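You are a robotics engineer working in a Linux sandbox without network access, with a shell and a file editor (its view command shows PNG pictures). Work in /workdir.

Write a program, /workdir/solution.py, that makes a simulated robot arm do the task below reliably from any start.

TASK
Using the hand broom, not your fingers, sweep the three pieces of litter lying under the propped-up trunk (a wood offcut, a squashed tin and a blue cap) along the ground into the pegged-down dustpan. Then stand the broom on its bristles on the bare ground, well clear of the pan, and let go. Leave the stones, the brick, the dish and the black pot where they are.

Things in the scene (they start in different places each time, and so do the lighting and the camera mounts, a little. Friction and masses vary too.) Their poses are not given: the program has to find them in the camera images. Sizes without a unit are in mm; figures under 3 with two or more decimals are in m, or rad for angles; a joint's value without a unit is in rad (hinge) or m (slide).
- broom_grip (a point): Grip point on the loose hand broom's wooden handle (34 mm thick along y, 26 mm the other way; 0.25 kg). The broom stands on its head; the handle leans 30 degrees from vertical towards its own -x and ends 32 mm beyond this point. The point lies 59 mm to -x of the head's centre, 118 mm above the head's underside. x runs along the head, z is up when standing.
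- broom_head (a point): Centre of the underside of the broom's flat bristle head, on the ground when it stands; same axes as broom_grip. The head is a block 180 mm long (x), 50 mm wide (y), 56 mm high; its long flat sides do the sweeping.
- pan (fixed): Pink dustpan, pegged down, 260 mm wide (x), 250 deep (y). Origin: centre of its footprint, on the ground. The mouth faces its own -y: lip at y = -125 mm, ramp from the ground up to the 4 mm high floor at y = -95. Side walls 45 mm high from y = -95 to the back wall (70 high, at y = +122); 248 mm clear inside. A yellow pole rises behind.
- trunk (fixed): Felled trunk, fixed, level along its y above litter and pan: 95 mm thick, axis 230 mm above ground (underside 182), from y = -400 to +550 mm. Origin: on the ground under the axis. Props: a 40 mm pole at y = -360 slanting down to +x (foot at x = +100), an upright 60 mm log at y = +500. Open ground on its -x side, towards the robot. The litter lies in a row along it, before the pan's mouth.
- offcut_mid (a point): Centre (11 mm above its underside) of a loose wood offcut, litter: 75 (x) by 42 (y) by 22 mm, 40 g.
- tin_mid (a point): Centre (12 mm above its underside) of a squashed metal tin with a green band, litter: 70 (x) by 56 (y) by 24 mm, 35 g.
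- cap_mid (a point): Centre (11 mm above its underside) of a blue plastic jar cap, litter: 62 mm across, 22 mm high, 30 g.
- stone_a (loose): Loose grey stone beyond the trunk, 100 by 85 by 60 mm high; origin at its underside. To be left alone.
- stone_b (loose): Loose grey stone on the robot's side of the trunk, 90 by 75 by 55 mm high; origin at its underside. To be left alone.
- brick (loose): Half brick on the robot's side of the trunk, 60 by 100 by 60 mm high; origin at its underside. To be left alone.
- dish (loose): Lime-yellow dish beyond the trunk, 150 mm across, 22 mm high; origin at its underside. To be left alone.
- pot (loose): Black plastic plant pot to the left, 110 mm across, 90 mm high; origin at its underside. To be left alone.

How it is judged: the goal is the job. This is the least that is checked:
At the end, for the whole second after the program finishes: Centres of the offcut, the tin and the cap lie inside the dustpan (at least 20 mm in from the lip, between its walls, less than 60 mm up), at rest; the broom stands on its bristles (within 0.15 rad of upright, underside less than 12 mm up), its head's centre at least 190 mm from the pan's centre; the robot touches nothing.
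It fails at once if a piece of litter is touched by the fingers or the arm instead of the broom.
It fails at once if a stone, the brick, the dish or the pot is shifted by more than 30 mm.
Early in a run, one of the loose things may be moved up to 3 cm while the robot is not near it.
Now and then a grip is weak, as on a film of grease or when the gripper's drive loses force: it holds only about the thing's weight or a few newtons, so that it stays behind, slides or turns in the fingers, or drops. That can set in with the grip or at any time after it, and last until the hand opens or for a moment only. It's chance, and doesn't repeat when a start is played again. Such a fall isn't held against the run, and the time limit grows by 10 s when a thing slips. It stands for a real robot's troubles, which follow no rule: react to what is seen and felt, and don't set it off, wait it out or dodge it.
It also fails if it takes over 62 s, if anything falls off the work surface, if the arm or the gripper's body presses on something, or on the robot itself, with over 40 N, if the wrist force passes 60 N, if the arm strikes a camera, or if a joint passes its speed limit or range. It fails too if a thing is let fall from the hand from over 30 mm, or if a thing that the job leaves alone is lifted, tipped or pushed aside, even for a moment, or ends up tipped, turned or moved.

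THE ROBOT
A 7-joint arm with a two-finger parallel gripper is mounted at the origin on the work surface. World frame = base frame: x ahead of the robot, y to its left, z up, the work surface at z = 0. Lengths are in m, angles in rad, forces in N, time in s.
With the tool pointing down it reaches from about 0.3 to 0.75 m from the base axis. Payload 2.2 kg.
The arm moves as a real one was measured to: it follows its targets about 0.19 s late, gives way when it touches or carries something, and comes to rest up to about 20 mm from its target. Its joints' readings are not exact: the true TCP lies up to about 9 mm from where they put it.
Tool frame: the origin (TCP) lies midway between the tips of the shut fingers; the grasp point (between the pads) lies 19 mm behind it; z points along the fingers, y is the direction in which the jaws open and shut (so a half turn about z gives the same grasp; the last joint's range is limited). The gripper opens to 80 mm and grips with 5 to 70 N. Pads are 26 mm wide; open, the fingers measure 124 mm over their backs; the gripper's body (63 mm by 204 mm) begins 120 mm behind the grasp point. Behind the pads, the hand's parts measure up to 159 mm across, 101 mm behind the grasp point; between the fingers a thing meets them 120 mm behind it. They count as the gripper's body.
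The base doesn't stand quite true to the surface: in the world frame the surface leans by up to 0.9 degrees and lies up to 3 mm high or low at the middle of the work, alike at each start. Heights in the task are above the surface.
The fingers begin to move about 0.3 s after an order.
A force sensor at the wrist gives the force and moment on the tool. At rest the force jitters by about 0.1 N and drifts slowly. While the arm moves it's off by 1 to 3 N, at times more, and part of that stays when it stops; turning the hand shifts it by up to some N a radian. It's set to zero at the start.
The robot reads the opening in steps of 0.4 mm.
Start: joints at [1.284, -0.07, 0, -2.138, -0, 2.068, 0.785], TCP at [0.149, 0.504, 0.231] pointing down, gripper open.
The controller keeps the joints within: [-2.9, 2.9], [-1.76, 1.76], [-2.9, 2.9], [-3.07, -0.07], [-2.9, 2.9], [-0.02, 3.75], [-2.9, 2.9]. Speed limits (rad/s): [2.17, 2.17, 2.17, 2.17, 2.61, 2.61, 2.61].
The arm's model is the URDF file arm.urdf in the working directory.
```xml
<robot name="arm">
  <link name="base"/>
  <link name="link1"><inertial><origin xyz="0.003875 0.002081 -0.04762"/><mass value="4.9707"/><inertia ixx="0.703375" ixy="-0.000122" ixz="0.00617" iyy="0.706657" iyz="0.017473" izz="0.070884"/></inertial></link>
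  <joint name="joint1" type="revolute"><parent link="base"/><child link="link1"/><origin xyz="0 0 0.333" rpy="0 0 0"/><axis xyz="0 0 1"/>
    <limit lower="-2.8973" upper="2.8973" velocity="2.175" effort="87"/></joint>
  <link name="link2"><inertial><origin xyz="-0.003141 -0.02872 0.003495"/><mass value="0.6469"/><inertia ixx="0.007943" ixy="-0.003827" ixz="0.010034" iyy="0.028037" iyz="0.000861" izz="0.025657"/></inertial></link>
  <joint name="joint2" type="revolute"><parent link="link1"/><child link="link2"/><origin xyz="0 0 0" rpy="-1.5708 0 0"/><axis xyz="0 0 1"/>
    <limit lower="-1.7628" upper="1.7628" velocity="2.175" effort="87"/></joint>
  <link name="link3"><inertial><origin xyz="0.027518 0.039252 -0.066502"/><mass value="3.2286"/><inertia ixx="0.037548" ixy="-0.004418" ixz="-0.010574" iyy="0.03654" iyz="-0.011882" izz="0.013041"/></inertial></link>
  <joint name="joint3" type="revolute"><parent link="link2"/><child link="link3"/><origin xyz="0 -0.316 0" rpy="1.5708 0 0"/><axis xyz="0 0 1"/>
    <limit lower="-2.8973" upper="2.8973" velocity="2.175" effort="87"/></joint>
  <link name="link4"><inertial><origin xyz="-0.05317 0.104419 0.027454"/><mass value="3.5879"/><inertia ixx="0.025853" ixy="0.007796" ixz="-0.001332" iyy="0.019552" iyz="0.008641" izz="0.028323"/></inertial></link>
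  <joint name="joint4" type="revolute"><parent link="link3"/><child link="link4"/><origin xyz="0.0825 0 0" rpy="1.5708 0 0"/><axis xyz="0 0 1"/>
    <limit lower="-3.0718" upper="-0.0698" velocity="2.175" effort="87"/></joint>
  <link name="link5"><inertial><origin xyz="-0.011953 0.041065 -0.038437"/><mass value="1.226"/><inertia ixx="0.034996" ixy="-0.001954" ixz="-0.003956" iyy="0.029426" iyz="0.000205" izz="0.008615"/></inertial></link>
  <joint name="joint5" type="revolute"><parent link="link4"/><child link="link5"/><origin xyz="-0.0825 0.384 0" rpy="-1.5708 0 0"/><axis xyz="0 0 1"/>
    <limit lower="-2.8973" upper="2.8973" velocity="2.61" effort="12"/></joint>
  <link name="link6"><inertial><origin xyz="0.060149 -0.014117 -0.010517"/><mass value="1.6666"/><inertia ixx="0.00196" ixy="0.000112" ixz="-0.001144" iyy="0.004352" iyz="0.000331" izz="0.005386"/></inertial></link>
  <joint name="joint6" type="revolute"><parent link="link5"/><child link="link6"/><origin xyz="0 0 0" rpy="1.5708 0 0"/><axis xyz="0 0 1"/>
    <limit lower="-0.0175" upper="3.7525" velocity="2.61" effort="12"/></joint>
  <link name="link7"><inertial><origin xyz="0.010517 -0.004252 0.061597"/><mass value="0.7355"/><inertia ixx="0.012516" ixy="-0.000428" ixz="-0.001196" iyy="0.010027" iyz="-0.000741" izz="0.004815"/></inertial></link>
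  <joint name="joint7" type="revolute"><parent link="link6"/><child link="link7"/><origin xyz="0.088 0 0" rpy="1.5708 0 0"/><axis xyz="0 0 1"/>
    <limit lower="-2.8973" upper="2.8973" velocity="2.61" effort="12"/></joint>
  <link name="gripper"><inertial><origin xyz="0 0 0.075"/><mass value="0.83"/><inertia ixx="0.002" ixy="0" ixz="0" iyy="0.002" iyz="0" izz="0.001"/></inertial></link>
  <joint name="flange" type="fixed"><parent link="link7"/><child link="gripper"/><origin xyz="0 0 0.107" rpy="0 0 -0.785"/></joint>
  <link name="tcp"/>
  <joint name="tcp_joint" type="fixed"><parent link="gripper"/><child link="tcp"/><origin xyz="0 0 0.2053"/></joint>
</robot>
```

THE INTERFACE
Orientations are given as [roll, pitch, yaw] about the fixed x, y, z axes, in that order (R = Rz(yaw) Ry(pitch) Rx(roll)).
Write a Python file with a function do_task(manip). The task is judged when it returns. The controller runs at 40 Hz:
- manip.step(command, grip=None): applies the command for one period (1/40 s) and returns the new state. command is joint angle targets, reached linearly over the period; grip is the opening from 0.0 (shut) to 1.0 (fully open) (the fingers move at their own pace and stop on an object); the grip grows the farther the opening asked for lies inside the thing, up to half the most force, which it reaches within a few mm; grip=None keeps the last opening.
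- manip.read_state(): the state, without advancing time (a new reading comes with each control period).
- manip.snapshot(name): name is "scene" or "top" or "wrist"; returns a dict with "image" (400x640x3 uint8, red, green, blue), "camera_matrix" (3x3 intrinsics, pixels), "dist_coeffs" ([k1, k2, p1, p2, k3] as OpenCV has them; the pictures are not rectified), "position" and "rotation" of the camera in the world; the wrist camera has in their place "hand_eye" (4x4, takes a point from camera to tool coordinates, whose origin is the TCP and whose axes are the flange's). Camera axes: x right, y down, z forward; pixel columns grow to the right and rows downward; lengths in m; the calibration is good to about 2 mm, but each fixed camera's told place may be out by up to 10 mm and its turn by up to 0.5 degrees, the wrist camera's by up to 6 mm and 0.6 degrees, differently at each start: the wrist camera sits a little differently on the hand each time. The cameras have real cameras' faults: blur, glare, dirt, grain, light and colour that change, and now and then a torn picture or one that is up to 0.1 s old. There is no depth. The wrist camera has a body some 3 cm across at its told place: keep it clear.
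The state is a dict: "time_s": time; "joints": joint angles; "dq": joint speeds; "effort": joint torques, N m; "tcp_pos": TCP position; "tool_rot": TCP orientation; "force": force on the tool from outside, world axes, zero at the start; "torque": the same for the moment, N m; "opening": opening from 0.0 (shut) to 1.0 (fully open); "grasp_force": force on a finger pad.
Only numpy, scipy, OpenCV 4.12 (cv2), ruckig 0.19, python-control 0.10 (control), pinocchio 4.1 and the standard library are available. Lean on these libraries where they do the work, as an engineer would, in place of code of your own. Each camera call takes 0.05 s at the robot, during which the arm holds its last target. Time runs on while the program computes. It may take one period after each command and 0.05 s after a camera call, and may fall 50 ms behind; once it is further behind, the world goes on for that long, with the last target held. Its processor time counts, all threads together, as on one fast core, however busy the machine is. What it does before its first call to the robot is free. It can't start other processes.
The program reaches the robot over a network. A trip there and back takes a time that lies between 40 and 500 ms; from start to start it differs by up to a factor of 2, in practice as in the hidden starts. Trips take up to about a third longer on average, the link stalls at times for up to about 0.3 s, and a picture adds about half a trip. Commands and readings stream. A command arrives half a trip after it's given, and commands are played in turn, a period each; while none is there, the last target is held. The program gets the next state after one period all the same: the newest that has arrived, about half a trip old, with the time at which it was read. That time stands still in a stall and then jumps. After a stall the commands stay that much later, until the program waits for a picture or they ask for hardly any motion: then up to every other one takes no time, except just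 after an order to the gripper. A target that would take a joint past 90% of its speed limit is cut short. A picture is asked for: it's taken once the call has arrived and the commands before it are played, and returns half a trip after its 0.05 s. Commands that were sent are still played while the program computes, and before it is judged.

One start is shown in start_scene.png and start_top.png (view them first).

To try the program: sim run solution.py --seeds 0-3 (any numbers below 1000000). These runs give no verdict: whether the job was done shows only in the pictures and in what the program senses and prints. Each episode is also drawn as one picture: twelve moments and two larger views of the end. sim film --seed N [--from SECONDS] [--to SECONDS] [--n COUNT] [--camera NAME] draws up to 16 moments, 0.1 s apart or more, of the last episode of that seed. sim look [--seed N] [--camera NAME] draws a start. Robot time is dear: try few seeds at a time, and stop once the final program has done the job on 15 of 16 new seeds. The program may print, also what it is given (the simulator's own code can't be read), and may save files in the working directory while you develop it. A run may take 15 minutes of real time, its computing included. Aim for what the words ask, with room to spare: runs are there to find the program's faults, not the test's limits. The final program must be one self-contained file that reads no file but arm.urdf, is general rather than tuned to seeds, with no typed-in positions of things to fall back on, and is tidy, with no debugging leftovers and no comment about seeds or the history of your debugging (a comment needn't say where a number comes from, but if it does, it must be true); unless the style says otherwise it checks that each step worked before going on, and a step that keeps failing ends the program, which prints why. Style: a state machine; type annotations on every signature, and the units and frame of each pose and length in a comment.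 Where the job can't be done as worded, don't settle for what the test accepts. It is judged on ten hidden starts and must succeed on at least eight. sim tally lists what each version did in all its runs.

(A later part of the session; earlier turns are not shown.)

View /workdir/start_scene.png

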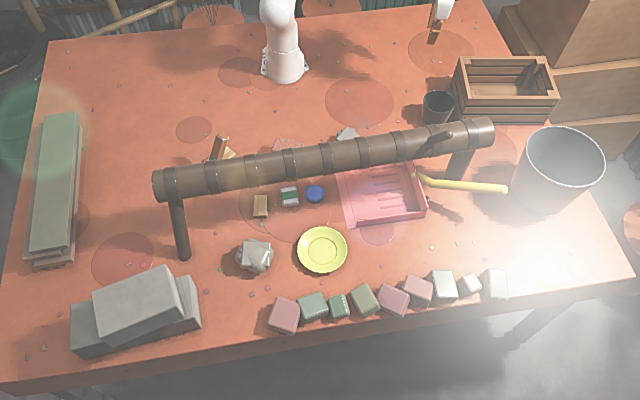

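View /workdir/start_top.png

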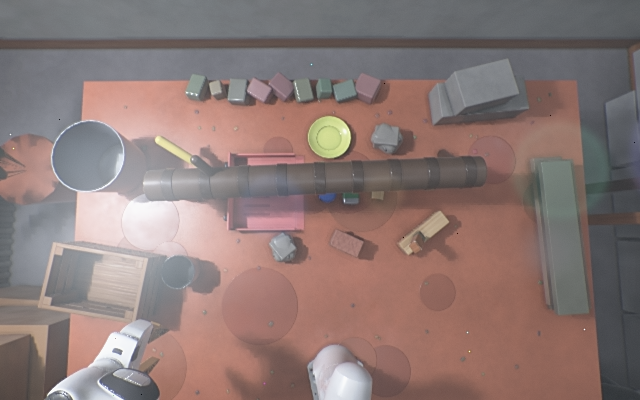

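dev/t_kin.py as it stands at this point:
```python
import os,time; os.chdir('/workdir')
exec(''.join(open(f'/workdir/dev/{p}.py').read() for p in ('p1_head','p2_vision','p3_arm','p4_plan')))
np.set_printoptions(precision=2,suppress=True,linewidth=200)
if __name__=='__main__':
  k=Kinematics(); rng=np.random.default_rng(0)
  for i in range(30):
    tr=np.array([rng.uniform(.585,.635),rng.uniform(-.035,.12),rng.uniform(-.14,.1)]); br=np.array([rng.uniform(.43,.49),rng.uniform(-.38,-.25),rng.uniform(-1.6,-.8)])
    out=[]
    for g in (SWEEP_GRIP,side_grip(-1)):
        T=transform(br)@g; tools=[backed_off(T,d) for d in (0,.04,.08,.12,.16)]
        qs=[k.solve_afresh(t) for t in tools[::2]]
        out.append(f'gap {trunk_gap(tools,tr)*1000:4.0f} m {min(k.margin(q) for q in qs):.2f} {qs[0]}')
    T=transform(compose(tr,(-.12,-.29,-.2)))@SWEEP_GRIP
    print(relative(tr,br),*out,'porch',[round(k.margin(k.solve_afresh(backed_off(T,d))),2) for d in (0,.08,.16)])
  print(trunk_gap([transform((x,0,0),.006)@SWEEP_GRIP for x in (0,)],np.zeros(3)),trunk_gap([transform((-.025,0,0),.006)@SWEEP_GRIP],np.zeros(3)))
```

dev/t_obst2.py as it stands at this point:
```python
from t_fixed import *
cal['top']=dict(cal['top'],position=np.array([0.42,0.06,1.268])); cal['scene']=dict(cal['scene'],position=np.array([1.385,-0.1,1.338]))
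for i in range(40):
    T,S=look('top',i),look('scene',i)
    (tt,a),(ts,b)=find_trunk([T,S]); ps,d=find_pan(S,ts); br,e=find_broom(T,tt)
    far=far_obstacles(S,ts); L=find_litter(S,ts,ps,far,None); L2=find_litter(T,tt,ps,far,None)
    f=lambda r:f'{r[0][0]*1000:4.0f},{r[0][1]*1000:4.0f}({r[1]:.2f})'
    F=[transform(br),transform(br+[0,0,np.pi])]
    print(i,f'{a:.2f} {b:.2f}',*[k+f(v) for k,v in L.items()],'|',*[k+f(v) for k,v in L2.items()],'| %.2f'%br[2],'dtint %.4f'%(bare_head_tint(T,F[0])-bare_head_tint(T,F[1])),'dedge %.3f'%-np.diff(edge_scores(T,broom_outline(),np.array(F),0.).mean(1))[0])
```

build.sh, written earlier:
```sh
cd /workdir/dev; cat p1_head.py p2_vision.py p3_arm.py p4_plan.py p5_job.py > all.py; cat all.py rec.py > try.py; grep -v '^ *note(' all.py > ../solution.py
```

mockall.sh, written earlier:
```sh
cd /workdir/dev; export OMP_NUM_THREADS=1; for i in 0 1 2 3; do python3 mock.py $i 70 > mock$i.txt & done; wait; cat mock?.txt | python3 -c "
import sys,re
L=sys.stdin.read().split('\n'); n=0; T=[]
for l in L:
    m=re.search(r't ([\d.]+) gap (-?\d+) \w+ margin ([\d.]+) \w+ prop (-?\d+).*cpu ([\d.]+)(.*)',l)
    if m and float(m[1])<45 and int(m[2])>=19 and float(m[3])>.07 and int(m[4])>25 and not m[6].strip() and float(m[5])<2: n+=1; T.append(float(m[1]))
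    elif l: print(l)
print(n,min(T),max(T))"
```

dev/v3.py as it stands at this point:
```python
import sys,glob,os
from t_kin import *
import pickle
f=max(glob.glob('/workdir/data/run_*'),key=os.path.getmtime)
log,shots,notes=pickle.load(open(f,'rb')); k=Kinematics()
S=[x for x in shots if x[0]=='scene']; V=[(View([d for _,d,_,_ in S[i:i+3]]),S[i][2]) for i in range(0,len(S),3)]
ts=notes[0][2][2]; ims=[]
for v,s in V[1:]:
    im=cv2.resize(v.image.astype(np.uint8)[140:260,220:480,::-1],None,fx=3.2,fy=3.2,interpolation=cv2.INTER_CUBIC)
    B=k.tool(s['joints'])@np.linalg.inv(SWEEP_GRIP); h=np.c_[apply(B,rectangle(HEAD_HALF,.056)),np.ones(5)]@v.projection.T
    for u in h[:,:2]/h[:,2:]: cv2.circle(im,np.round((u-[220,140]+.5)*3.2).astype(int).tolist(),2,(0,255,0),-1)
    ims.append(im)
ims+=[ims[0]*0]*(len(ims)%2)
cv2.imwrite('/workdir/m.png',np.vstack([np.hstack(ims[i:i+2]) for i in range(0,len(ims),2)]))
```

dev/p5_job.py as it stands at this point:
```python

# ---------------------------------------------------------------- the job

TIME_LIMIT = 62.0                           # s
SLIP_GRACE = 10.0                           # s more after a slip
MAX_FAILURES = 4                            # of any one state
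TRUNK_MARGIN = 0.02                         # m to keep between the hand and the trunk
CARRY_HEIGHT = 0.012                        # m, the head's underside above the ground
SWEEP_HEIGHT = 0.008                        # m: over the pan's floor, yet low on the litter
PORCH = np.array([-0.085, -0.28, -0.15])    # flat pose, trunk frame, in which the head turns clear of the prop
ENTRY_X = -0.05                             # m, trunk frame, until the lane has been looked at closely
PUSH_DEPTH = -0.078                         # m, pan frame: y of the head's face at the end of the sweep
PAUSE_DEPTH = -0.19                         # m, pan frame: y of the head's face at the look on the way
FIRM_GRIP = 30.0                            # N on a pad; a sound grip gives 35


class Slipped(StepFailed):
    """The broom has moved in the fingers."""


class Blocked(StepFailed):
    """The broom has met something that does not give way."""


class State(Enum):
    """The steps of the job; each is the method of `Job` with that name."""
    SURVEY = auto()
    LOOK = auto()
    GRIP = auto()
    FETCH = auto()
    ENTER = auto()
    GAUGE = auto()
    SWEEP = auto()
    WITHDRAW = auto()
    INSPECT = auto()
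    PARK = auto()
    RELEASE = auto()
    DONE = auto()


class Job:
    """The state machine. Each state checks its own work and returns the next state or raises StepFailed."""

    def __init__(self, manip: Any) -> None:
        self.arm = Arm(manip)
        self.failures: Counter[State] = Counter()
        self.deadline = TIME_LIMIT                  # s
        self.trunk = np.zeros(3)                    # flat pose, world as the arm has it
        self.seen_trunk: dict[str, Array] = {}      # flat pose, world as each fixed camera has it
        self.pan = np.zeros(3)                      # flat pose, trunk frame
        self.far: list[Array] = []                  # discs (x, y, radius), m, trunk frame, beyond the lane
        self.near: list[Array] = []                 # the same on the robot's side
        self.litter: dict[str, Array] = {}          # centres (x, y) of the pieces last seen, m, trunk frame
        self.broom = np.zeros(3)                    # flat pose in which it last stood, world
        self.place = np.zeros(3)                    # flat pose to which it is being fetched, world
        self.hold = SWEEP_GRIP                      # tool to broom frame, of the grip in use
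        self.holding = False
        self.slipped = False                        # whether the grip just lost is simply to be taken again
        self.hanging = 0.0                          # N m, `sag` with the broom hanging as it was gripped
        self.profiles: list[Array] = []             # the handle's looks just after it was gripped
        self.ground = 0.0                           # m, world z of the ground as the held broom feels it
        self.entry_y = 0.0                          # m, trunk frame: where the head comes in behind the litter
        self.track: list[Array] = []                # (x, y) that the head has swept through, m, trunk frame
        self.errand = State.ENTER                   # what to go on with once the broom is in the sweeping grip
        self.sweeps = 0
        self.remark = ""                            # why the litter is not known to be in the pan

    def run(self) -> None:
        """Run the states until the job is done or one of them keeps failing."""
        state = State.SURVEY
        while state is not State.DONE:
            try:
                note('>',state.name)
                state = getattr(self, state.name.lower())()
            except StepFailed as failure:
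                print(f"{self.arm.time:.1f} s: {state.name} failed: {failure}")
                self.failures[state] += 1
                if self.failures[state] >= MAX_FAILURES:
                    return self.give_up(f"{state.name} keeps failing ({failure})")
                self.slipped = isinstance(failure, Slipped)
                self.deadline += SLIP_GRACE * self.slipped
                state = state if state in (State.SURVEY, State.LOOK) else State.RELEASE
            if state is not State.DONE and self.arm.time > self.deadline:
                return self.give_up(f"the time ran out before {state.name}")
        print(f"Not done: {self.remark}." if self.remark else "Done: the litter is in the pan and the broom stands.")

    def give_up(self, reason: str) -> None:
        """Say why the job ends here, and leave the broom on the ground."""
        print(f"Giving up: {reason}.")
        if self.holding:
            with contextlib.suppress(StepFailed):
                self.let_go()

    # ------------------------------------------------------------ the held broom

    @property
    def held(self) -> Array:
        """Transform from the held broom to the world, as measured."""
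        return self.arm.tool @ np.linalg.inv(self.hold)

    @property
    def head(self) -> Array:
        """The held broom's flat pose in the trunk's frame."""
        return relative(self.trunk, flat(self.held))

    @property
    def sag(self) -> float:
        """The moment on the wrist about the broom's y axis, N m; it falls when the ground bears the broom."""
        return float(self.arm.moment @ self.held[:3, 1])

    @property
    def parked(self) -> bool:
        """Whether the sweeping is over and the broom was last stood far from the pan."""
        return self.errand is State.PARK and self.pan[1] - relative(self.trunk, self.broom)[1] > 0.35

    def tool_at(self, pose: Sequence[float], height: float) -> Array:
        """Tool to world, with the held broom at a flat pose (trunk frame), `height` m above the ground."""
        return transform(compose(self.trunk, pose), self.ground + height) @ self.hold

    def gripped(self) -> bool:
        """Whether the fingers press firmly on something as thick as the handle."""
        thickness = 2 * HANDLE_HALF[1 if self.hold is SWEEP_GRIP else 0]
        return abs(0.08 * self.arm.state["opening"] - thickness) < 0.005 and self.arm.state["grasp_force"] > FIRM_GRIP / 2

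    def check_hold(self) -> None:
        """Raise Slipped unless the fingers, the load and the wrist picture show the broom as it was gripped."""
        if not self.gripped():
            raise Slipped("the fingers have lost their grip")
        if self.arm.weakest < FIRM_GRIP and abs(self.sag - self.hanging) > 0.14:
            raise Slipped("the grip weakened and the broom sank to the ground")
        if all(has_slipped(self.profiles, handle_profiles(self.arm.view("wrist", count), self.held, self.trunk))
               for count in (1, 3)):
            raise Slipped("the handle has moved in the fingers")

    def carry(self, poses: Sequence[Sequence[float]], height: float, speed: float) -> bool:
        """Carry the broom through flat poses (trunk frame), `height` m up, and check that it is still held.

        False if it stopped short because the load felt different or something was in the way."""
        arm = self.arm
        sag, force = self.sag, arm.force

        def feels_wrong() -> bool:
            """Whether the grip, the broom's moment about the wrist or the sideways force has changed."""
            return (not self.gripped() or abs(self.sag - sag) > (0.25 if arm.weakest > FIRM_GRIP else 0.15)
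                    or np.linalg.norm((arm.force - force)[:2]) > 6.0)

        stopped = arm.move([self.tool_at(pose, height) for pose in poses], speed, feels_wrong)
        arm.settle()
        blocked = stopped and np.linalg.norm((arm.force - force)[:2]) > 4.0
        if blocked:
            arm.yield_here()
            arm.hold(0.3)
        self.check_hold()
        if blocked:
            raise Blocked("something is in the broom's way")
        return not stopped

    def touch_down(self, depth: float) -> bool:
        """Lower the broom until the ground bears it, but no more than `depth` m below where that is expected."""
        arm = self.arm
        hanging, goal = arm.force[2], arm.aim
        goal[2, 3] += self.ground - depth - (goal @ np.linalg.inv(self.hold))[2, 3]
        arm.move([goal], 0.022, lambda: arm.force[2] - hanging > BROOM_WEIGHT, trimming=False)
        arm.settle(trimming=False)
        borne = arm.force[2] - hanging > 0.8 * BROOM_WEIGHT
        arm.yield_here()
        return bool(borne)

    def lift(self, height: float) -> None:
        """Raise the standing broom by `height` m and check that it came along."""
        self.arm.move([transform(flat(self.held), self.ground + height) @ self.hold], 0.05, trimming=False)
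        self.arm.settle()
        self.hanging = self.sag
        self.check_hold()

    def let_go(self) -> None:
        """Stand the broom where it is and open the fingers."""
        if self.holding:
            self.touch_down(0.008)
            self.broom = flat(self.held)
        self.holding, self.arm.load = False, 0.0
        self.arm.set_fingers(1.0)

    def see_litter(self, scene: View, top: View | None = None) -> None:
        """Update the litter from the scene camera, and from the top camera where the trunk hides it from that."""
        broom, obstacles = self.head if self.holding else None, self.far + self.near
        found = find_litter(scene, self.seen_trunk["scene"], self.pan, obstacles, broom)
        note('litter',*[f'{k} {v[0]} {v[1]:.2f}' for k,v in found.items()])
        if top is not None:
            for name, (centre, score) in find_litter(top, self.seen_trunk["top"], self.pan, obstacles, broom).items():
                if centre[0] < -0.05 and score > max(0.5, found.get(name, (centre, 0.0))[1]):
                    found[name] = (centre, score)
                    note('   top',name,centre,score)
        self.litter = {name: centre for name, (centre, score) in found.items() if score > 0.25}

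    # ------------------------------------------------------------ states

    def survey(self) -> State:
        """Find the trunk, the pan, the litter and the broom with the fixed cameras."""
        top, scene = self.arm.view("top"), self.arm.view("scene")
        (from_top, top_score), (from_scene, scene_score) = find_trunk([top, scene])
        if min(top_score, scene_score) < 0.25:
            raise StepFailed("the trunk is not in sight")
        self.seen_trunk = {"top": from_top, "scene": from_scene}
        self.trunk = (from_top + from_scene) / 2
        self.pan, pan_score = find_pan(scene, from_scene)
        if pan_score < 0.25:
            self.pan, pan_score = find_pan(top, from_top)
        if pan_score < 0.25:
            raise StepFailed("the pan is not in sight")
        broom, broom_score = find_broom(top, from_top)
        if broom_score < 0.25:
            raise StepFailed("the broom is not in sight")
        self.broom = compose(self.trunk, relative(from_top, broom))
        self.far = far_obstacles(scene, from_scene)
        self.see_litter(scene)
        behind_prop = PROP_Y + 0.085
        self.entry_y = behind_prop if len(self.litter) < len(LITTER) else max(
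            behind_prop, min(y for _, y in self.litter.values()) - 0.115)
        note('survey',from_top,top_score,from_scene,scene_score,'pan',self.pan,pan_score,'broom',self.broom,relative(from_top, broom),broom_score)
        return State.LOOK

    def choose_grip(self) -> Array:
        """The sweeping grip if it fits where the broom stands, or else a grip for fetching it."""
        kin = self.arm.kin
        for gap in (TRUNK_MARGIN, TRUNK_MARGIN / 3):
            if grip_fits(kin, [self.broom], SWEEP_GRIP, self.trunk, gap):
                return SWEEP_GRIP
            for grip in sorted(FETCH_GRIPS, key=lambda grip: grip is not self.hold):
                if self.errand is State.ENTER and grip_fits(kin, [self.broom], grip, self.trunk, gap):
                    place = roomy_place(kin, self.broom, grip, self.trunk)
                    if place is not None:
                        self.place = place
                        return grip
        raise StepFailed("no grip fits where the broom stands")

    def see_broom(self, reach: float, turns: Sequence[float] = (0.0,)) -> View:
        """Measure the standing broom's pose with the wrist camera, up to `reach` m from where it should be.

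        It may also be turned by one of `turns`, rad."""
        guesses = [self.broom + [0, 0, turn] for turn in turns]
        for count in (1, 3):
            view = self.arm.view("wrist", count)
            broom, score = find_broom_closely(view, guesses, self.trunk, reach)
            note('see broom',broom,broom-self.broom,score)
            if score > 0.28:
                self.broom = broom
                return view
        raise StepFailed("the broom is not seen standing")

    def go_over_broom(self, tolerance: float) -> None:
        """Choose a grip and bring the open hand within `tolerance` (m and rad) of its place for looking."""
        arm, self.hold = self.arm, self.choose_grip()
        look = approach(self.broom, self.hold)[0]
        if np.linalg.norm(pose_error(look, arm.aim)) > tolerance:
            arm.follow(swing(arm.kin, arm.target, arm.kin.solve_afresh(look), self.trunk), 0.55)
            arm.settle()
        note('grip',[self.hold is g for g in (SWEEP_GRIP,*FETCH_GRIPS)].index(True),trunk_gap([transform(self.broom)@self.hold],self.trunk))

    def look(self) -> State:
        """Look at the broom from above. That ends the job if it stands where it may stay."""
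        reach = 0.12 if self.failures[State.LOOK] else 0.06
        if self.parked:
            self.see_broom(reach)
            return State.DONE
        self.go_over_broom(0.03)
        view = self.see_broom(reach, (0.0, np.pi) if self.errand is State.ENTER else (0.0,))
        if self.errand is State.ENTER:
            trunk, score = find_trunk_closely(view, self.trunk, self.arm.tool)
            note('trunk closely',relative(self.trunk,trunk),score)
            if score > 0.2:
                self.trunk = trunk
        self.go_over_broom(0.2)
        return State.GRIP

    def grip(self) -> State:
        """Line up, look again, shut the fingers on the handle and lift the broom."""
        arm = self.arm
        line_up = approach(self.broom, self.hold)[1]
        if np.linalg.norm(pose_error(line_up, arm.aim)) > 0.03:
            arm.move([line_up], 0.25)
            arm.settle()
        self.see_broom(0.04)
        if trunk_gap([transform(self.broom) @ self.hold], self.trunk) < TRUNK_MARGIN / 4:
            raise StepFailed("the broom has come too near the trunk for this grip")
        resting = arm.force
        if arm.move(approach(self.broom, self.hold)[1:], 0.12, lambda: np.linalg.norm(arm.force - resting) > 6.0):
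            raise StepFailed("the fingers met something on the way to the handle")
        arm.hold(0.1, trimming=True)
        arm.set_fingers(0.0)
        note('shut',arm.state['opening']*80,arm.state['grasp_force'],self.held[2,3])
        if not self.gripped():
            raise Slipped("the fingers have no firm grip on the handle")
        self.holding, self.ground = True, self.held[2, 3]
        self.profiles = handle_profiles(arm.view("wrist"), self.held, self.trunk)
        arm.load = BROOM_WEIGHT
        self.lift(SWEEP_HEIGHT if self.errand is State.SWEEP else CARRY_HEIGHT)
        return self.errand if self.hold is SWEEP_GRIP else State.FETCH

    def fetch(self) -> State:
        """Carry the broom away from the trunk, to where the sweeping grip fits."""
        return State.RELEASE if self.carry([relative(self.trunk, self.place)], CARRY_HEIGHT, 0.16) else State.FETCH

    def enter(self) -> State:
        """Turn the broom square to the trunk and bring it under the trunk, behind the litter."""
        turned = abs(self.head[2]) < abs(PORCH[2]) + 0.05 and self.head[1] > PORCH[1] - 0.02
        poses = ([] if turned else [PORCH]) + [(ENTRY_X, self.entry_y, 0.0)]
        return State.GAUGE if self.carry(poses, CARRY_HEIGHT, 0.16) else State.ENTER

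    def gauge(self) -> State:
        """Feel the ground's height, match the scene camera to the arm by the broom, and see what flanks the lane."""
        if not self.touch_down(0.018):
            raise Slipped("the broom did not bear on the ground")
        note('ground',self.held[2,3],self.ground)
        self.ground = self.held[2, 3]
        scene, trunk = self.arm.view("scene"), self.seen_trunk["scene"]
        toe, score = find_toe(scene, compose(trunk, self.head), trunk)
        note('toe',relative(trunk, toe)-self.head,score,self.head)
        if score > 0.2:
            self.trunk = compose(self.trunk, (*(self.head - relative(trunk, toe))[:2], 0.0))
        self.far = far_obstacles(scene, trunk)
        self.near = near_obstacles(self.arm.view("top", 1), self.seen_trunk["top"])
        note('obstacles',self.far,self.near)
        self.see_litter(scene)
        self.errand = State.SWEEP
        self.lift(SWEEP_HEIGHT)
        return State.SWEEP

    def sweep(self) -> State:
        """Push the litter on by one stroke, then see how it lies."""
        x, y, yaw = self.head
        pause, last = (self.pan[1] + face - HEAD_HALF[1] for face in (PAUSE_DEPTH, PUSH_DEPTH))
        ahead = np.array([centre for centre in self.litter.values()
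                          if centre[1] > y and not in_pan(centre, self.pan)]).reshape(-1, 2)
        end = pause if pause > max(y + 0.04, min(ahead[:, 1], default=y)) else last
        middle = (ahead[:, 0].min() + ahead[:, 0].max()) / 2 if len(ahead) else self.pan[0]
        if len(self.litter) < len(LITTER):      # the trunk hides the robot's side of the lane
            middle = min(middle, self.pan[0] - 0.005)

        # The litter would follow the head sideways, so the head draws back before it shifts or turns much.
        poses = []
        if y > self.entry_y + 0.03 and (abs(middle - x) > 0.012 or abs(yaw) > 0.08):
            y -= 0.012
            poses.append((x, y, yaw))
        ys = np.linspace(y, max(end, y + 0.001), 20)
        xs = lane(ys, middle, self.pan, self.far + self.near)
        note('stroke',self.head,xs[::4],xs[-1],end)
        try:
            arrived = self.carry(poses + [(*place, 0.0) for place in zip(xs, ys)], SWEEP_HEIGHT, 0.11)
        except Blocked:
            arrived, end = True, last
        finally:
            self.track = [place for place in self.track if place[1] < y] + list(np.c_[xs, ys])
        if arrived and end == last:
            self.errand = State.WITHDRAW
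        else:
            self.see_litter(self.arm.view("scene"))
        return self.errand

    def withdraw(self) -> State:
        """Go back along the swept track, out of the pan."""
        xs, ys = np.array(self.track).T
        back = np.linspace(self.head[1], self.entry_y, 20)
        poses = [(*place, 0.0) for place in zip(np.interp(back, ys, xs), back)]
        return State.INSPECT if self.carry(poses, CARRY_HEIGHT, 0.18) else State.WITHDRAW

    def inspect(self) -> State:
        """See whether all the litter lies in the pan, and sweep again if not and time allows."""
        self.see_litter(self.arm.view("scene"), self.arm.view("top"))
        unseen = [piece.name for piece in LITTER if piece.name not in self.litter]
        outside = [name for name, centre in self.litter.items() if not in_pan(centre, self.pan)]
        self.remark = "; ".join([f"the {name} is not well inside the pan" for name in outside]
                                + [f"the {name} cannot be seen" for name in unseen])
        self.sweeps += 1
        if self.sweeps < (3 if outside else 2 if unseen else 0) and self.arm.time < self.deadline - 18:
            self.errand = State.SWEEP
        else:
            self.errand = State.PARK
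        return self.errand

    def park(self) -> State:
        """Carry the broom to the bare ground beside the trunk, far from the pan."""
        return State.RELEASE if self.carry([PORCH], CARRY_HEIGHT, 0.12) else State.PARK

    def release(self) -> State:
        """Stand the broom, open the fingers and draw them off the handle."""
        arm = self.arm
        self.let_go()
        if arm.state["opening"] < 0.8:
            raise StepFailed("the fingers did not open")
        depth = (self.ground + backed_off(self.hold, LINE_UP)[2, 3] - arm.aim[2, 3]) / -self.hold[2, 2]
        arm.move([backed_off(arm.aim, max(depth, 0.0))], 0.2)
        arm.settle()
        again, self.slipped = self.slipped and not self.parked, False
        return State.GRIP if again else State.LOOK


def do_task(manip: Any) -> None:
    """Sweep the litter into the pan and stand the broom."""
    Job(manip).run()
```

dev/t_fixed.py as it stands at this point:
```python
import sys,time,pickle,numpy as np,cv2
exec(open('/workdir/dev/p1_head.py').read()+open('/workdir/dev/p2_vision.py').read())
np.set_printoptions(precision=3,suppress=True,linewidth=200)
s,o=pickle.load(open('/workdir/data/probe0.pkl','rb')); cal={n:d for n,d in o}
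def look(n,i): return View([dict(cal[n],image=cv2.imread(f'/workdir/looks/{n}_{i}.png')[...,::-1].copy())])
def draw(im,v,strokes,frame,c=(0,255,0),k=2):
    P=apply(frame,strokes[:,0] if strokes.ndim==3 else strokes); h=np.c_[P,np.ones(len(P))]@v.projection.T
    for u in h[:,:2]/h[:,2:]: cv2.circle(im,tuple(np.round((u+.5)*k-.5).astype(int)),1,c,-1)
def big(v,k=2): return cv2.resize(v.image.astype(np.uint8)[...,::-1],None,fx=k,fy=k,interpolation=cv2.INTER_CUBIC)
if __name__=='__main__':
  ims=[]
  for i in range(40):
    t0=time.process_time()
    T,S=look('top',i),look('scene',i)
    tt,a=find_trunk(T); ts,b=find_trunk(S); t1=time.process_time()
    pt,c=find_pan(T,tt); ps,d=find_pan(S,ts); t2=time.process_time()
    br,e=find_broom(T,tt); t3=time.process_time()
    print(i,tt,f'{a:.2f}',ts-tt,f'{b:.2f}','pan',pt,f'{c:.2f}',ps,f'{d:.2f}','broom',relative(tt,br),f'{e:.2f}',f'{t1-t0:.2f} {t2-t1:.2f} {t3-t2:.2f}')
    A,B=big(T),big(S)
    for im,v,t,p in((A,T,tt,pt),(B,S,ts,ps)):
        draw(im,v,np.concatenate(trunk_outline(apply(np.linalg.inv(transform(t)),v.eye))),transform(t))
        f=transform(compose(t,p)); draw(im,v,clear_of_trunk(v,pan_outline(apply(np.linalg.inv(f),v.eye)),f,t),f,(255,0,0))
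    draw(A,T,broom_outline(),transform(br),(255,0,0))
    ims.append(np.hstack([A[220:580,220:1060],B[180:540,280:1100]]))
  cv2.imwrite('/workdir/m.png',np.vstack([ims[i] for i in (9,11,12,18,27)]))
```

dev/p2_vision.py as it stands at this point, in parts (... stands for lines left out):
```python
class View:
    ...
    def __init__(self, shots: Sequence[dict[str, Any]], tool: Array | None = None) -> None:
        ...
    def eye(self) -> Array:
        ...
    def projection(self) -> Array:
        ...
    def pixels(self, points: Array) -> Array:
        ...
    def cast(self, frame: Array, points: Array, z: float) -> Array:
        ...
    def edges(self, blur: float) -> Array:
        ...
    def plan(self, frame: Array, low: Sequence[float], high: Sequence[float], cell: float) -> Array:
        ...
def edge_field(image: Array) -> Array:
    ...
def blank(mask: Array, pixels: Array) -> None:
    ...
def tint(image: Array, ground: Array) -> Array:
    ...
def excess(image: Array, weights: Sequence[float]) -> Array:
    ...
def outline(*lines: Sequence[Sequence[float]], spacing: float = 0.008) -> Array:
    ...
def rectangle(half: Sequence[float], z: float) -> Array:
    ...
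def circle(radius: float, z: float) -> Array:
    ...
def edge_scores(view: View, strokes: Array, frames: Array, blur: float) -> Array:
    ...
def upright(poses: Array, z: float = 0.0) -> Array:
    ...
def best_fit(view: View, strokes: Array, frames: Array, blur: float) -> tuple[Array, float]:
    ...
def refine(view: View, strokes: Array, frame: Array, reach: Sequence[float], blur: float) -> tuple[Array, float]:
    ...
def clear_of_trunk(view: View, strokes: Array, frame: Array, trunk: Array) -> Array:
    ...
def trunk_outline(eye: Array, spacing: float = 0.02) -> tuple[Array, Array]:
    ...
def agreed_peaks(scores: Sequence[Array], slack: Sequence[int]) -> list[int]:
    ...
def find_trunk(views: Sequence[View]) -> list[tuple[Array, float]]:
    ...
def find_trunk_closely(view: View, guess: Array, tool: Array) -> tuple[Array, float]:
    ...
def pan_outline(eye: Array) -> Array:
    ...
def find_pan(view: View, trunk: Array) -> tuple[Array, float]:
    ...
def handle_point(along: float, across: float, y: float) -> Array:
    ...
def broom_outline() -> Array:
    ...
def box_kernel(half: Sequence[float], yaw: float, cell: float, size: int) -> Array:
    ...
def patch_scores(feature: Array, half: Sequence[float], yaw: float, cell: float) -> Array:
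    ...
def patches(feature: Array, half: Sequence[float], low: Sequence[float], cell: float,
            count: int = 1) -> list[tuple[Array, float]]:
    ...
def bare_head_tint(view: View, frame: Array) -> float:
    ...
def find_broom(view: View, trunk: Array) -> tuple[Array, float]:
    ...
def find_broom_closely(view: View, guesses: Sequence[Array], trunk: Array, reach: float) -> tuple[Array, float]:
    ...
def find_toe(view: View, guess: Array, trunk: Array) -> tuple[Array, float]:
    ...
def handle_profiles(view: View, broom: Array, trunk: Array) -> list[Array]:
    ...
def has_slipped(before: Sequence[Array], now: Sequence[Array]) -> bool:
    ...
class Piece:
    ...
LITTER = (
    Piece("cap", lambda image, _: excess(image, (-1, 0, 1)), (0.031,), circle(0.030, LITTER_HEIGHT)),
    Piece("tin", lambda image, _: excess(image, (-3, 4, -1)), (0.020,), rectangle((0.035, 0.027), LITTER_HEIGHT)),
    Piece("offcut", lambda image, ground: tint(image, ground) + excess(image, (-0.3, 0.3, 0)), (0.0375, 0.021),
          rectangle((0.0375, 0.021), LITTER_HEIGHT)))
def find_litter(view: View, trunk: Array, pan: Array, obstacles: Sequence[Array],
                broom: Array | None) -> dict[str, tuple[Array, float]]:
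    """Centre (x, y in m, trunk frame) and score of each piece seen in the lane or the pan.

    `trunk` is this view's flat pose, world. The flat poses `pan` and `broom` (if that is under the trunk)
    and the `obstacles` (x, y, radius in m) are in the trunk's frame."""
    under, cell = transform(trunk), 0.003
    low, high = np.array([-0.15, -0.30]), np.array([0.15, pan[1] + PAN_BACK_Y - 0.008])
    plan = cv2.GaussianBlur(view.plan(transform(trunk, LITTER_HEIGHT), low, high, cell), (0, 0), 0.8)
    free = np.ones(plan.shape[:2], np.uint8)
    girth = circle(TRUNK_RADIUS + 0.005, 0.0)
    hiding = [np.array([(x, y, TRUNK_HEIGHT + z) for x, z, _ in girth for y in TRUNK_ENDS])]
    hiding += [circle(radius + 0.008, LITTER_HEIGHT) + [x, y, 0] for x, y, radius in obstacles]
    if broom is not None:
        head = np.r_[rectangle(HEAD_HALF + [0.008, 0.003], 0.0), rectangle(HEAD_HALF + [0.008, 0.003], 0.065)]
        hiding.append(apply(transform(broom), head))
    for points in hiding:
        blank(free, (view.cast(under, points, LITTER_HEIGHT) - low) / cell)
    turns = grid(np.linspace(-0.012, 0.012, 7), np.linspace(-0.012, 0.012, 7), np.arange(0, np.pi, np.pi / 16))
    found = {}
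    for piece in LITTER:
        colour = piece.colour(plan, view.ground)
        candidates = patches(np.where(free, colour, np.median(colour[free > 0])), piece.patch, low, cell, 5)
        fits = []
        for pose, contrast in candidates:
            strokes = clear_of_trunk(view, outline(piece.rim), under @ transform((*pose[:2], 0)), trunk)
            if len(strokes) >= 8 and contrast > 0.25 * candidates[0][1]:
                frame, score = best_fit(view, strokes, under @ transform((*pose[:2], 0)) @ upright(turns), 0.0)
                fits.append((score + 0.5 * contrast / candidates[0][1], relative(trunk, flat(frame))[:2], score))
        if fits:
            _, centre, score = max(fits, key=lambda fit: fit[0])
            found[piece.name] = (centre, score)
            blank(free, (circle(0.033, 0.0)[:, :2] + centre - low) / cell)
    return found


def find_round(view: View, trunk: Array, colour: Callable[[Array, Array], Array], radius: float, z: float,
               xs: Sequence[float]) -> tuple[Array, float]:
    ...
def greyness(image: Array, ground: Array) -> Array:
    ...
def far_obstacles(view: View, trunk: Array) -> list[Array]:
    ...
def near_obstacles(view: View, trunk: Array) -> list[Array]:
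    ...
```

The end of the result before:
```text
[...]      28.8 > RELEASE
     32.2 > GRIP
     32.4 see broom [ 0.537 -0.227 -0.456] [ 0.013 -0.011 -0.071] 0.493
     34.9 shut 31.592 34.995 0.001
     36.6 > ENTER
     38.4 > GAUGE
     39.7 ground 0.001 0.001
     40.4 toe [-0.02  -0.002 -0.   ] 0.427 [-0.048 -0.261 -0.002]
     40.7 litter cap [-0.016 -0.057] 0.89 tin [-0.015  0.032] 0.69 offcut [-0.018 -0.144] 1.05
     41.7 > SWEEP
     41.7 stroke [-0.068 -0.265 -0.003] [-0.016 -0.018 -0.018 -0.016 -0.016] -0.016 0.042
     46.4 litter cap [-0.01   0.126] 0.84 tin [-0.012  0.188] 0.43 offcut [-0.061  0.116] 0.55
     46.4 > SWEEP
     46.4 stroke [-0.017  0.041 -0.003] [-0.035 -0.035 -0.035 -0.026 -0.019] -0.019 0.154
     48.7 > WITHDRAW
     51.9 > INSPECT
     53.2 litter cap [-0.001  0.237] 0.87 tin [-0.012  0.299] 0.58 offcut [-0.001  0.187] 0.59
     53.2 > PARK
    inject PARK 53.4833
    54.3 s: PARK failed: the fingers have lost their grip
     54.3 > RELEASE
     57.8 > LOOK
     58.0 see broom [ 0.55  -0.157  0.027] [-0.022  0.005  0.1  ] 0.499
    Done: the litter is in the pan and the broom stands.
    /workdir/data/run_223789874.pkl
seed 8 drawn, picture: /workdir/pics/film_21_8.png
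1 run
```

```bash
cd /workdir/dev; cat > t_lit.py <<'E'
import sys,glob
from t_kin import *
import pickle
ims=[]; k=Kinematics()
for f in sorted(glob.glob('/workdir/data/run_*'))[int(sys.argv[1]):]:
    log,shots,notes=pickle.load(open(f,'rb'))
    sv=[n[2] for n in notes if n[2][0]=='survey']
    if not sv: continue
    sv=sv[0]; ts,pan=sv[3],sv[6]
    for j,n in enumerate(notes):
        if n[2][0]!='litter': continue
        nxt=[m for m in notes[j:j+4] if m[2][0]=='stroke']
        if not nxt or nxt[0][2][1][1]<-.1: continue
        head=nxt[0][2][1]; v=View([s[1] for s in shots[n[1]-3:n[1]]]); far=far_obstacles(v,ts)
        L=find_litter(v,ts,pan,far,head); lo=np.array([-.12,head[1]-.06]); c=.0012
        im=v.plan(transform(ts,.022),lo,lo+[.28,.3],c).astype(np.uint8)[...,::-1].copy()
        for (nm,(p,sc)),col in zip(L.items(),[(255,0,0),(0,128,0),(0,0,0)]):
            u=np.round((p-lo)/c).astype(int).tolist(); cv2.circle(im,u,4,col,-1); cv2.putText(im,f'{nm[0]}{sc:.2f}',u,0,.5,col,1)
        cv2.polylines(im,[np.round((v.cast(transform(ts),apply(transform(head),rectangle(HEAD_HALF,.064)),.022)-lo)/c).astype(np.int32)],1,(0,255,0))
        ims.append(im[:250,:233])
ims+=[ims[0]*0]*(-len(ims)%7)
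cv2.imwrite('/workdir/m.png',np.vstack([np.hstack(ims[i:i+7]) for i in range(0,len(ims),7)]))
E
python3 t_lit.py 0
```

View /workdir/m.png

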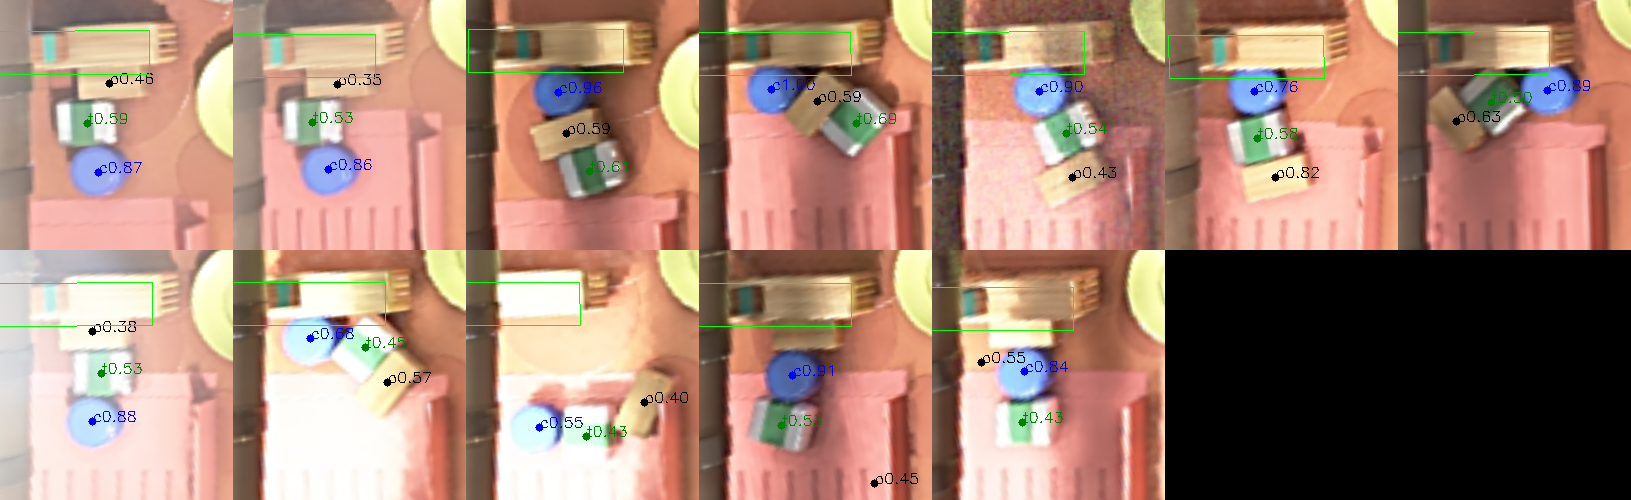

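```bash
cd /workdir/dev; python3 - <<'E'
s=open('p5_job.py').read()
a=s.index("        # The litter would follow"); b=s.index("        except Blocked")
s=s[:a]+'''        ys = np.linspace(y, max(end, y + 0.001), 20)
        xs = lane(ys, middle, self.pan, self.far + self.near)
        poses = [(*place, 0.0) for place in zip(xs, ys)]
        if end == pause:                        # draw back, to see the litter and to shift without dragging it
            poses.append((np.interp(end - 0.03, ys, xs), end - 0.03, 0.0))
        note('stroke',self.head,xs[::4],xs[-1],end)
        try:
            arrived = self.carry(poses, SWEEP_HEIGHT, 0.11)
'''+s[b:]
s=s.replace("        x, y, yaw = self.head\n","        y = self.head[1]\n").replace("max(y + 0.04, min(ahead","max(y + 0.06, min(ahead").replace("PAUSE_DEPTH = -0.19 ","PAUSE_DEPTH = -0.18 ")
open('p5_job.py','w').write(s)
s=open('p2_vision.py').read()
s=s.replace("score + 0.5 * contrast / candidates","score + 0.7 * contrast / candidates")
open('p2_vision.py','w').write(s)
E
sh build.sh; python3 t_obst2.py | cut -d'|' -f1 | awk '{print}' | grep -c 'offcut'; python3 t_obst2.py | cut -d'|' -f1 | grep -E '^(17|27|38|16) '; sh mockall.sh | tail -1; cd ..; sim run dev/try.py --seeds 100-105 > o1.txt; cut -c1-170 o1.txt | grep -v 'obstacles\|> [A-Z]'
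```

```text
40
16 0.55 0.69 cap   2,  36(0.97) tin -16, -43(0.59) offcut -19,-135(0.81) 
17 0.61 0.53 cap -16, -33(0.90) tin   7,-130(0.81) offcut  -1,  45(0.95) 
27 0.65 0.58 cap -11,-126(0.84) tin  13, -30(0.76) offcut   4,  46(0.93) 
38 0.71 0.68 cap  -7,  42(0.79) tin   8, -42(0.60) offcut  -3,-135(0.80) 
275 27.4 42.1
seed 100: ran (33.14 s, 0.44 s of it while the program computed)
  peaks (forces smoothed over 0.04 s; joint_speed as a share of its limit): {'wrist_N': 3.52, 'joint_speed': 0.48}
  printed:
      1.0 litter cap [ 0.    -0.048] 1.05 tin [ 0.001 -0.142] 0.74 offcut [0.011 0.04 ] 0.89
      1.0 survey [ 0.614  0.043 -0.11 ] 0.595 [ 0.614  0.06  -0.12 ] 0.681 pan [-0.001  0.277  0.037] 0.483 broom [ 0.482 -0.368 -0.913] [-0.083 -0.432 -0.798] 0.663
      4.0 grip 0 0.021
      4.2 see broom [ 0.493 -0.369 -0.894] [ 0.011 -0.001  0.019] 0.742
      4.2 trunk closely [ 0.013 -0.    -0.   ] 0.381
      4.2 grip 0 0.025
      5.6 see broom [ 0.504 -0.347 -0.892] [0.01  0.022 0.002] 0.798
      8.1 shut 31.972 34.992 0.001
     13.2 ground 0.002 0.001
     13.7 toe [ 0.006 -0.002 -0.   ] 0.613 [-0.046 -0.259 -0.002]
     13.9 litter cap [ 0.    -0.048] 1.05 tin [ 0.001 -0.142] 0.72 offcut [0.012 0.04 ] 0.90
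     15.1 stroke [-0.04  -0.264 -0.003] [ 0.006 -0.002 -0.002  0.006  0.004] 0.006 0.072
     20.1 litter cap [-0.013  0.171] 0.95 tin [0.01  0.111] 0.57 offcut [0.057 0.156] 0.78
     20.1 stroke [ 0.002  0.04  -0.004] [0.004 0.005 0.011 0.012 0.012] 0.012 0.174
     26.5 litter cap [-0.013  0.279] 0.96 tin [-0.002  0.218] 0.54 offcut [0.074 0.229] 0.81
     31.7 see broom [ 0.507 -0.217 -0.268] [-0.002  0.     0.   ] 0.641
    Done: the litter is in the pan and the broom stands.
    /workdir/data/run_223935156.pkl
seed 101: ran (34.55 s, 0.62 s of it while the program computed)
  peaks (forces smoothed over 0.04 s; joint_speed as a share of its limit): {'wrist_N': 3.08, 'joint_speed': 0.49}
  printed:
      1.2 litter cap [-0.007 -0.054] 0.98 tin [ 0.013 -0.14 ] 0.76 offcut [-0.01   0.036] 0.95
      1.2 survey [0.624 0.016 0.011] 0.650 [0.62  0.016 0.01 ] 0.701 pan [-0.009  0.292  0.   ] 0.546 broom [ 0.442 -0.387 -0.959] [-0.184 -0.401 -0.969] 0.787
      4.2 grip 0 0.100
      4.5 see broom [ 0.423 -0.392 -0.919] [-0.019 -0.005  0.039] 0.697
      4.5 trunk closely [0.011 0.    0.   ] 0.408
      4.5 grip 0 0.135
      6.0 see broom [ 0.423 -0.39  -0.917] [0.    0.002 0.003] 0.724
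      8.3 shut 31.972 34.961 0.002
     13.8 ground 0.003 0.002
     14.4 toe [ 0.006  0.006 -0.04 ] 0.395 [-0.049 -0.256 -0.004]
     14.7 litter cap [-0.007 -0.054] 1.00 tin [ 0.013 -0.14 ] 0.73 offcut [-0.009  0.036] 0.93
     15.7 stroke [-0.045 -0.253 -0.006] [ 0.002 -0.002  0.001  0.002 -0.001] 0.002 0.087
     20.9 litter cap [-0.006  0.183] 0.93 tin [0.016 0.123] 0.59 offcut [-0.036  0.228] 0.80
     20.9 stroke [-0.001  0.056 -0.004] [0.    0.004 0.005 0.005 0.005] 0.005 0.189
     27.6 litter cap [0.021 0.285] 0.92 tin [0.019 0.226] 0.51 offcut [-0.052  0.246] 0.68
     27.6    top tin [-0.051  0.243] 0.663
     27.6    top offcut [-0.053  0.248] 1.057
     33.1 see broom [ 0.546 -0.272 -0.141] [-0.002  0.001  0.   ] 0.590
    Done: the litter is in the pan and the broom stands.
    /workdir/data/run_223934857.pkl
seed 102: ran (50.81 s, 0.65 s of it while the program computed)
  peaks (forces smoothed over 0.04 s; joint_speed as a share of its limit): {'wrist_N': 3.52, 'joint_speed': 0.49}
  printed:
      1.1 litter cap [ 0.006 -0.048] 0.97 tin [ 0.011 -0.143] 0.61 offcut [0.009 0.037] 0.72
      1.1 survey [ 0.601  0.061 -0.051] 0.626 [ 0.58   0.057 -0.048] 0.807 pan [-0.007  0.269  0.01 ] 0.610 broom [ 0.447 -0.323 -0.996] [-0.124 -0.388 -0.947] 0.832
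      3.8 grip 0 0.043
      4.0 see broom [ 0.434 -0.342 -0.982] [-0.013 -0.019  0.014] 0.620
      4.0 trunk closely [ 0.011 -0.     0.   ] 0.295
      4.0 grip 0 0.068
      5.5 see broom [ 0.434 -0.34  -0.979] [0.    0.002 0.003] 0.717
      7.8 shut 31.972 34.988 0.002
     13.6 ground 0.003 0.002
     14.2 toe [-0.008  0.01  -0.   ] 0.376 [-0.045 -0.259 -0.001]
     14.4 litter cap [ 0.006 -0.048] 0.97 tin [ 0.011 -0.143] 0.58 offcut [0.009 0.037] 0.73
     15.6 stroke [-0.054 -0.251 -0.001] [-0.007 -0.01  -0.003 -0.002 -0.005] -0.001 0.064
     20.5 litter cap [0.008 0.162] 0.85 tin [0.022 0.098] 0.51 offcut [0.015 0.213] 0.64
     20.5 stroke [-0.006  0.033 -0.004] [-0.004 -0.002  0.005  0.012  0.012] 0.012 0.166
    23.1 s: SWEEP failed: the handle has moved in the fingers
     26.2 see broom [ 0.629  0.2   -0.049] [-0.002 -0.012  0.002] 0.476
     28.6 shut 32.353 34.808 0.003
     30.1 stroke [0.014 0.154 0.   ] [0.008 0.008 0.008 0.008 0.008] 0.008 0.166
    34.8 s: WITHDRAW failed: the handle has moved in the fingers
     38.2 see broom [ 0.59  -0.206 -0.079] [-0.002  0.002 -0.034] 0.566
     40.6 shut 31.972 34.954 0.001
     44.1 litter cap [0.017 0.27 ] 0.88 tin [0.034 0.209] 0.49 offcut [0.018 0.324] 0.62
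     49.3 see broom [ 0.514 -0.229 -0.175] [-0.001 -0.     0.025] 0.564
    Done: the litter is in the pan and the broom stands.
    /workdir/data/run_223960796.pkl
seed 103: ran (32.57 s, 0.57 s of it while the program computed)
  peaks (forces smoothed over 0.04 s; joint_speed as a share of its limit): {'wrist_N': 3.26, 'joint_speed': 0.48}
  printed:
      0.9 litter cap [ 0.002 -0.141] 0.85 tin [-0.005 -0.045] 0.81 offcut [-0.012  0.03 ] 0.94
      0.9 survey [0.598 0.011 0.069] 0.573 [ 0.595 -0.013  0.065] 0.612 pan [0.002 0.245 0.01 ] 0.735 broom [ 0.441 -0.28  -1.433] [-0.174 -0.268 -1.501] 1.075
      3.7 grip 0 0.031
      3.9 see broom [ 0.433 -0.304 -1.405] [-0.008 -0.024  0.028] 0.711
      3.9 trunk closely [ 0.008 -0.     0.   ] 0.417
      3.9 grip 0 0.052
      5.2 see broom [ 0.432 -0.303 -1.401] [-0.     0.001  0.004] 0.787
      7.7 shut 31.972 34.977 0.003
     13.5 ground 0.005 0.003
     14.0 toe [ 0.004  0.008 -0.   ] 0.566 [-0.049 -0.258 -0.007]
     14.2 litter cap [ 0.002 -0.141] 0.87 tin [-0.005 -0.045] 0.78 offcut [-0.013  0.03 ] 0.96
     15.2 stroke [-0.046 -0.251 -0.011] [-0.007 -0.01  -0.006 -0.005 -0.005] -0.005 0.040
     20.0 litter cap [0.05  0.075] 0.81 tin [-0.014  0.09 ] 0.56 offcut [-0.058  0.117] 0.67
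     20.0 stroke [-0.004  0.008 -0.004] [-0.004 -0.004 -0.004 -0.004 -0.004] -0.004 0.142
     26.1 litter cap [0.057 0.187] 0.90 tin [-0.012  0.196] 0.51 offcut [-0.059  0.198] 0.53
     26.1    top offcut [-0.072  0.21 ] 0.604
     31.2 see broom [ 0.537 -0.295 -0.089] [-0.003 -0.003 -0.004] 0.659
    Done: the litter is in the pan and the broom stands.
    /workdir/data/run_223935151.pkl
seed 104: ran (33.5 s, 0.57 s of it while the program computed)
  peaks (forces smoothed over 0.04 s; joint_speed as a share of its limit): {'wrist_N': 2.74, 'joint_speed': 0.52}
  printed:
      1.1 litter cap [-0.013  0.03 ] 1.03 tin [ 0.001 -0.047] 0.70 offcut [ 0.    -0.141] 0.93
      1.1 survey [ 0.611  0.08  -0.087] 0.521 [ 0.621  0.073 -0.104] 0.612 pan [-0.014  0.278  0.004] 0.600 broom [ 0.448 -0.308 -0.842] [-0.13  -0.399 -0.746] 0.805
      3.8 grip 0 0.074
      4.0 see broom [ 0.459 -0.319 -0.804] [ 0.011 -0.011  0.038] 0.714
      4.0 trunk closely [ 0.017 -0.    -0.   ] 0.264
      4.0 grip 0 0.084
      5.5 see broom [ 0.438 -0.331 -0.801] [-0.021 -0.012  0.003] 0.650
      8.0 shut 31.972 34.998 0.001
     13.2 ground 0.002 0.001
     13.8 toe [ 0.008  0.006 -0.04 ] 0.427 [-0.047 -0.258 -0.002]
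     14.0 litter cap [-0.013  0.03 ] 1.03 tin [ 0.001 -0.049] 0.69 offcut [ 0.    -0.141] 0.93
     15.2 stroke [-0.04  -0.254 -0.003] [-0.006 -0.01  -0.006 -0.006 -0.006] -0.006 0.073
     20.1 litter cap [-0.013  0.21 ] 0.99 tin [0.005 0.148] 0.56 offcut [0.006 0.103] 0.66
     20.1 stroke [-0.008  0.042 -0.004] [0.004 0.006 0.006 0.006 0.006] 0.006 0.175
     26.8 litter cap [-0.009  0.318] 0.98 tin [0.002 0.256] 0.51 offcut [0.003 0.211] 0.66
     32.1 see broom [ 0.514 -0.201 -0.237] [-0.003  0.001  0.01 ] 0.572
    Done: the litter is in the pan and the broom stands.
    /workdir/data/run_223979315.pkl
seed 105: ran (44.88 s, 0.6 s of it while the program computed)
  peaks (forces smoothed over 0.04 s; joint_speed as a share of its limit): {'wrist_N': 2.74, 'joint_speed': 0.7}
  printed:
      1.0 litter cap [-0.007  0.039] 0.98 tin [-0.014 -0.048] 0.77 offcut [-0.003 -0.141] 0.73
      1.0 survey [ 0.621  0.131 -0.01 ] 0.598 [ 0.592  0.114 -0.009] 0.720 pan [0.002 0.256 0.028] 0.548 broom [ 0.465 -0.288 -1.322] [-0.138 -0.412 -1.312] 0.953
      3.7 grip 1 0.043
      3.9 see broom [ 0.493 -0.285 -1.284] [0.029 0.003 0.038] 0.515
      3.9 trunk closely [-0.011  0.    -0.   ] 0.173
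      3.9 grip 1 0.021
      5.3 see broom [ 0.492 -0.284 -1.287] [-0.001  0.001 -0.003] 0.530
      7.7 shut 24.360 34.991 0.001
     15.3 grip 0 0.038
     15.5 see broom [ 0.462 -0.294 -1.079] [-0.006 -0.006  0.003] 0.756
     15.5 trunk closely [ 0.013  0.    -0.   ] 0.359
     15.5 grip 0 0.057
     16.9 see broom [ 0.462 -0.292 -1.076] [0.    0.002 0.003] 0.788
     19.2 shut 31.972 34.950 0.001
     25.4 ground 0.003 0.001
     26.0 toe [ 0.004  0.008 -0.   ] 0.431 [-0.047 -0.256 -0.002]
     26.1 litter cap [-0.007  0.039] 0.99 tin [-0.017 -0.047] 0.75 offcut [ 0.001 -0.141] 0.72
     27.3 stroke [-0.044 -0.249 -0.004] [-0.008 -0.014 -0.014 -0.008 -0.008] -0.008 0.051
     32.0 litter cap [-0.004  0.196] 0.92 tin [-0.011  0.132] 0.50 offcut [0.006 0.085] 0.60
     32.0 stroke [-0.01   0.021 -0.004] [-0.003 -0.003 -0.003 -0.003 -0.003] -0.003 0.153
     38.2 litter cap [-0.007  0.303] 0.92 tin [-0.012  0.241] 0.51 offcut [0.006 0.192] 0.56
     43.5 see broom [ 0.529 -0.169 -0.143] [-0.003 -0.004  0.018] 0.667
    Done: the litter is in the pan and the broom stands.
    /workdir/data/run_223993683.pkl
seed 100 drawn, picture: /workdir/pics/film_27_100.png
seed 101 drawn, picture: /workdir/pics/film_27_101.png
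seed 102 drawn, picture: /workdir/pics/film_27_102.png
seed 103 drawn, picture: /workdir/pics/film_27_103.png
seed 104 drawn, picture: /workdir/pics/film_27_104.png
seed 105 drawn, picture: /workdir/pics/film_27_105.png
6 run
```

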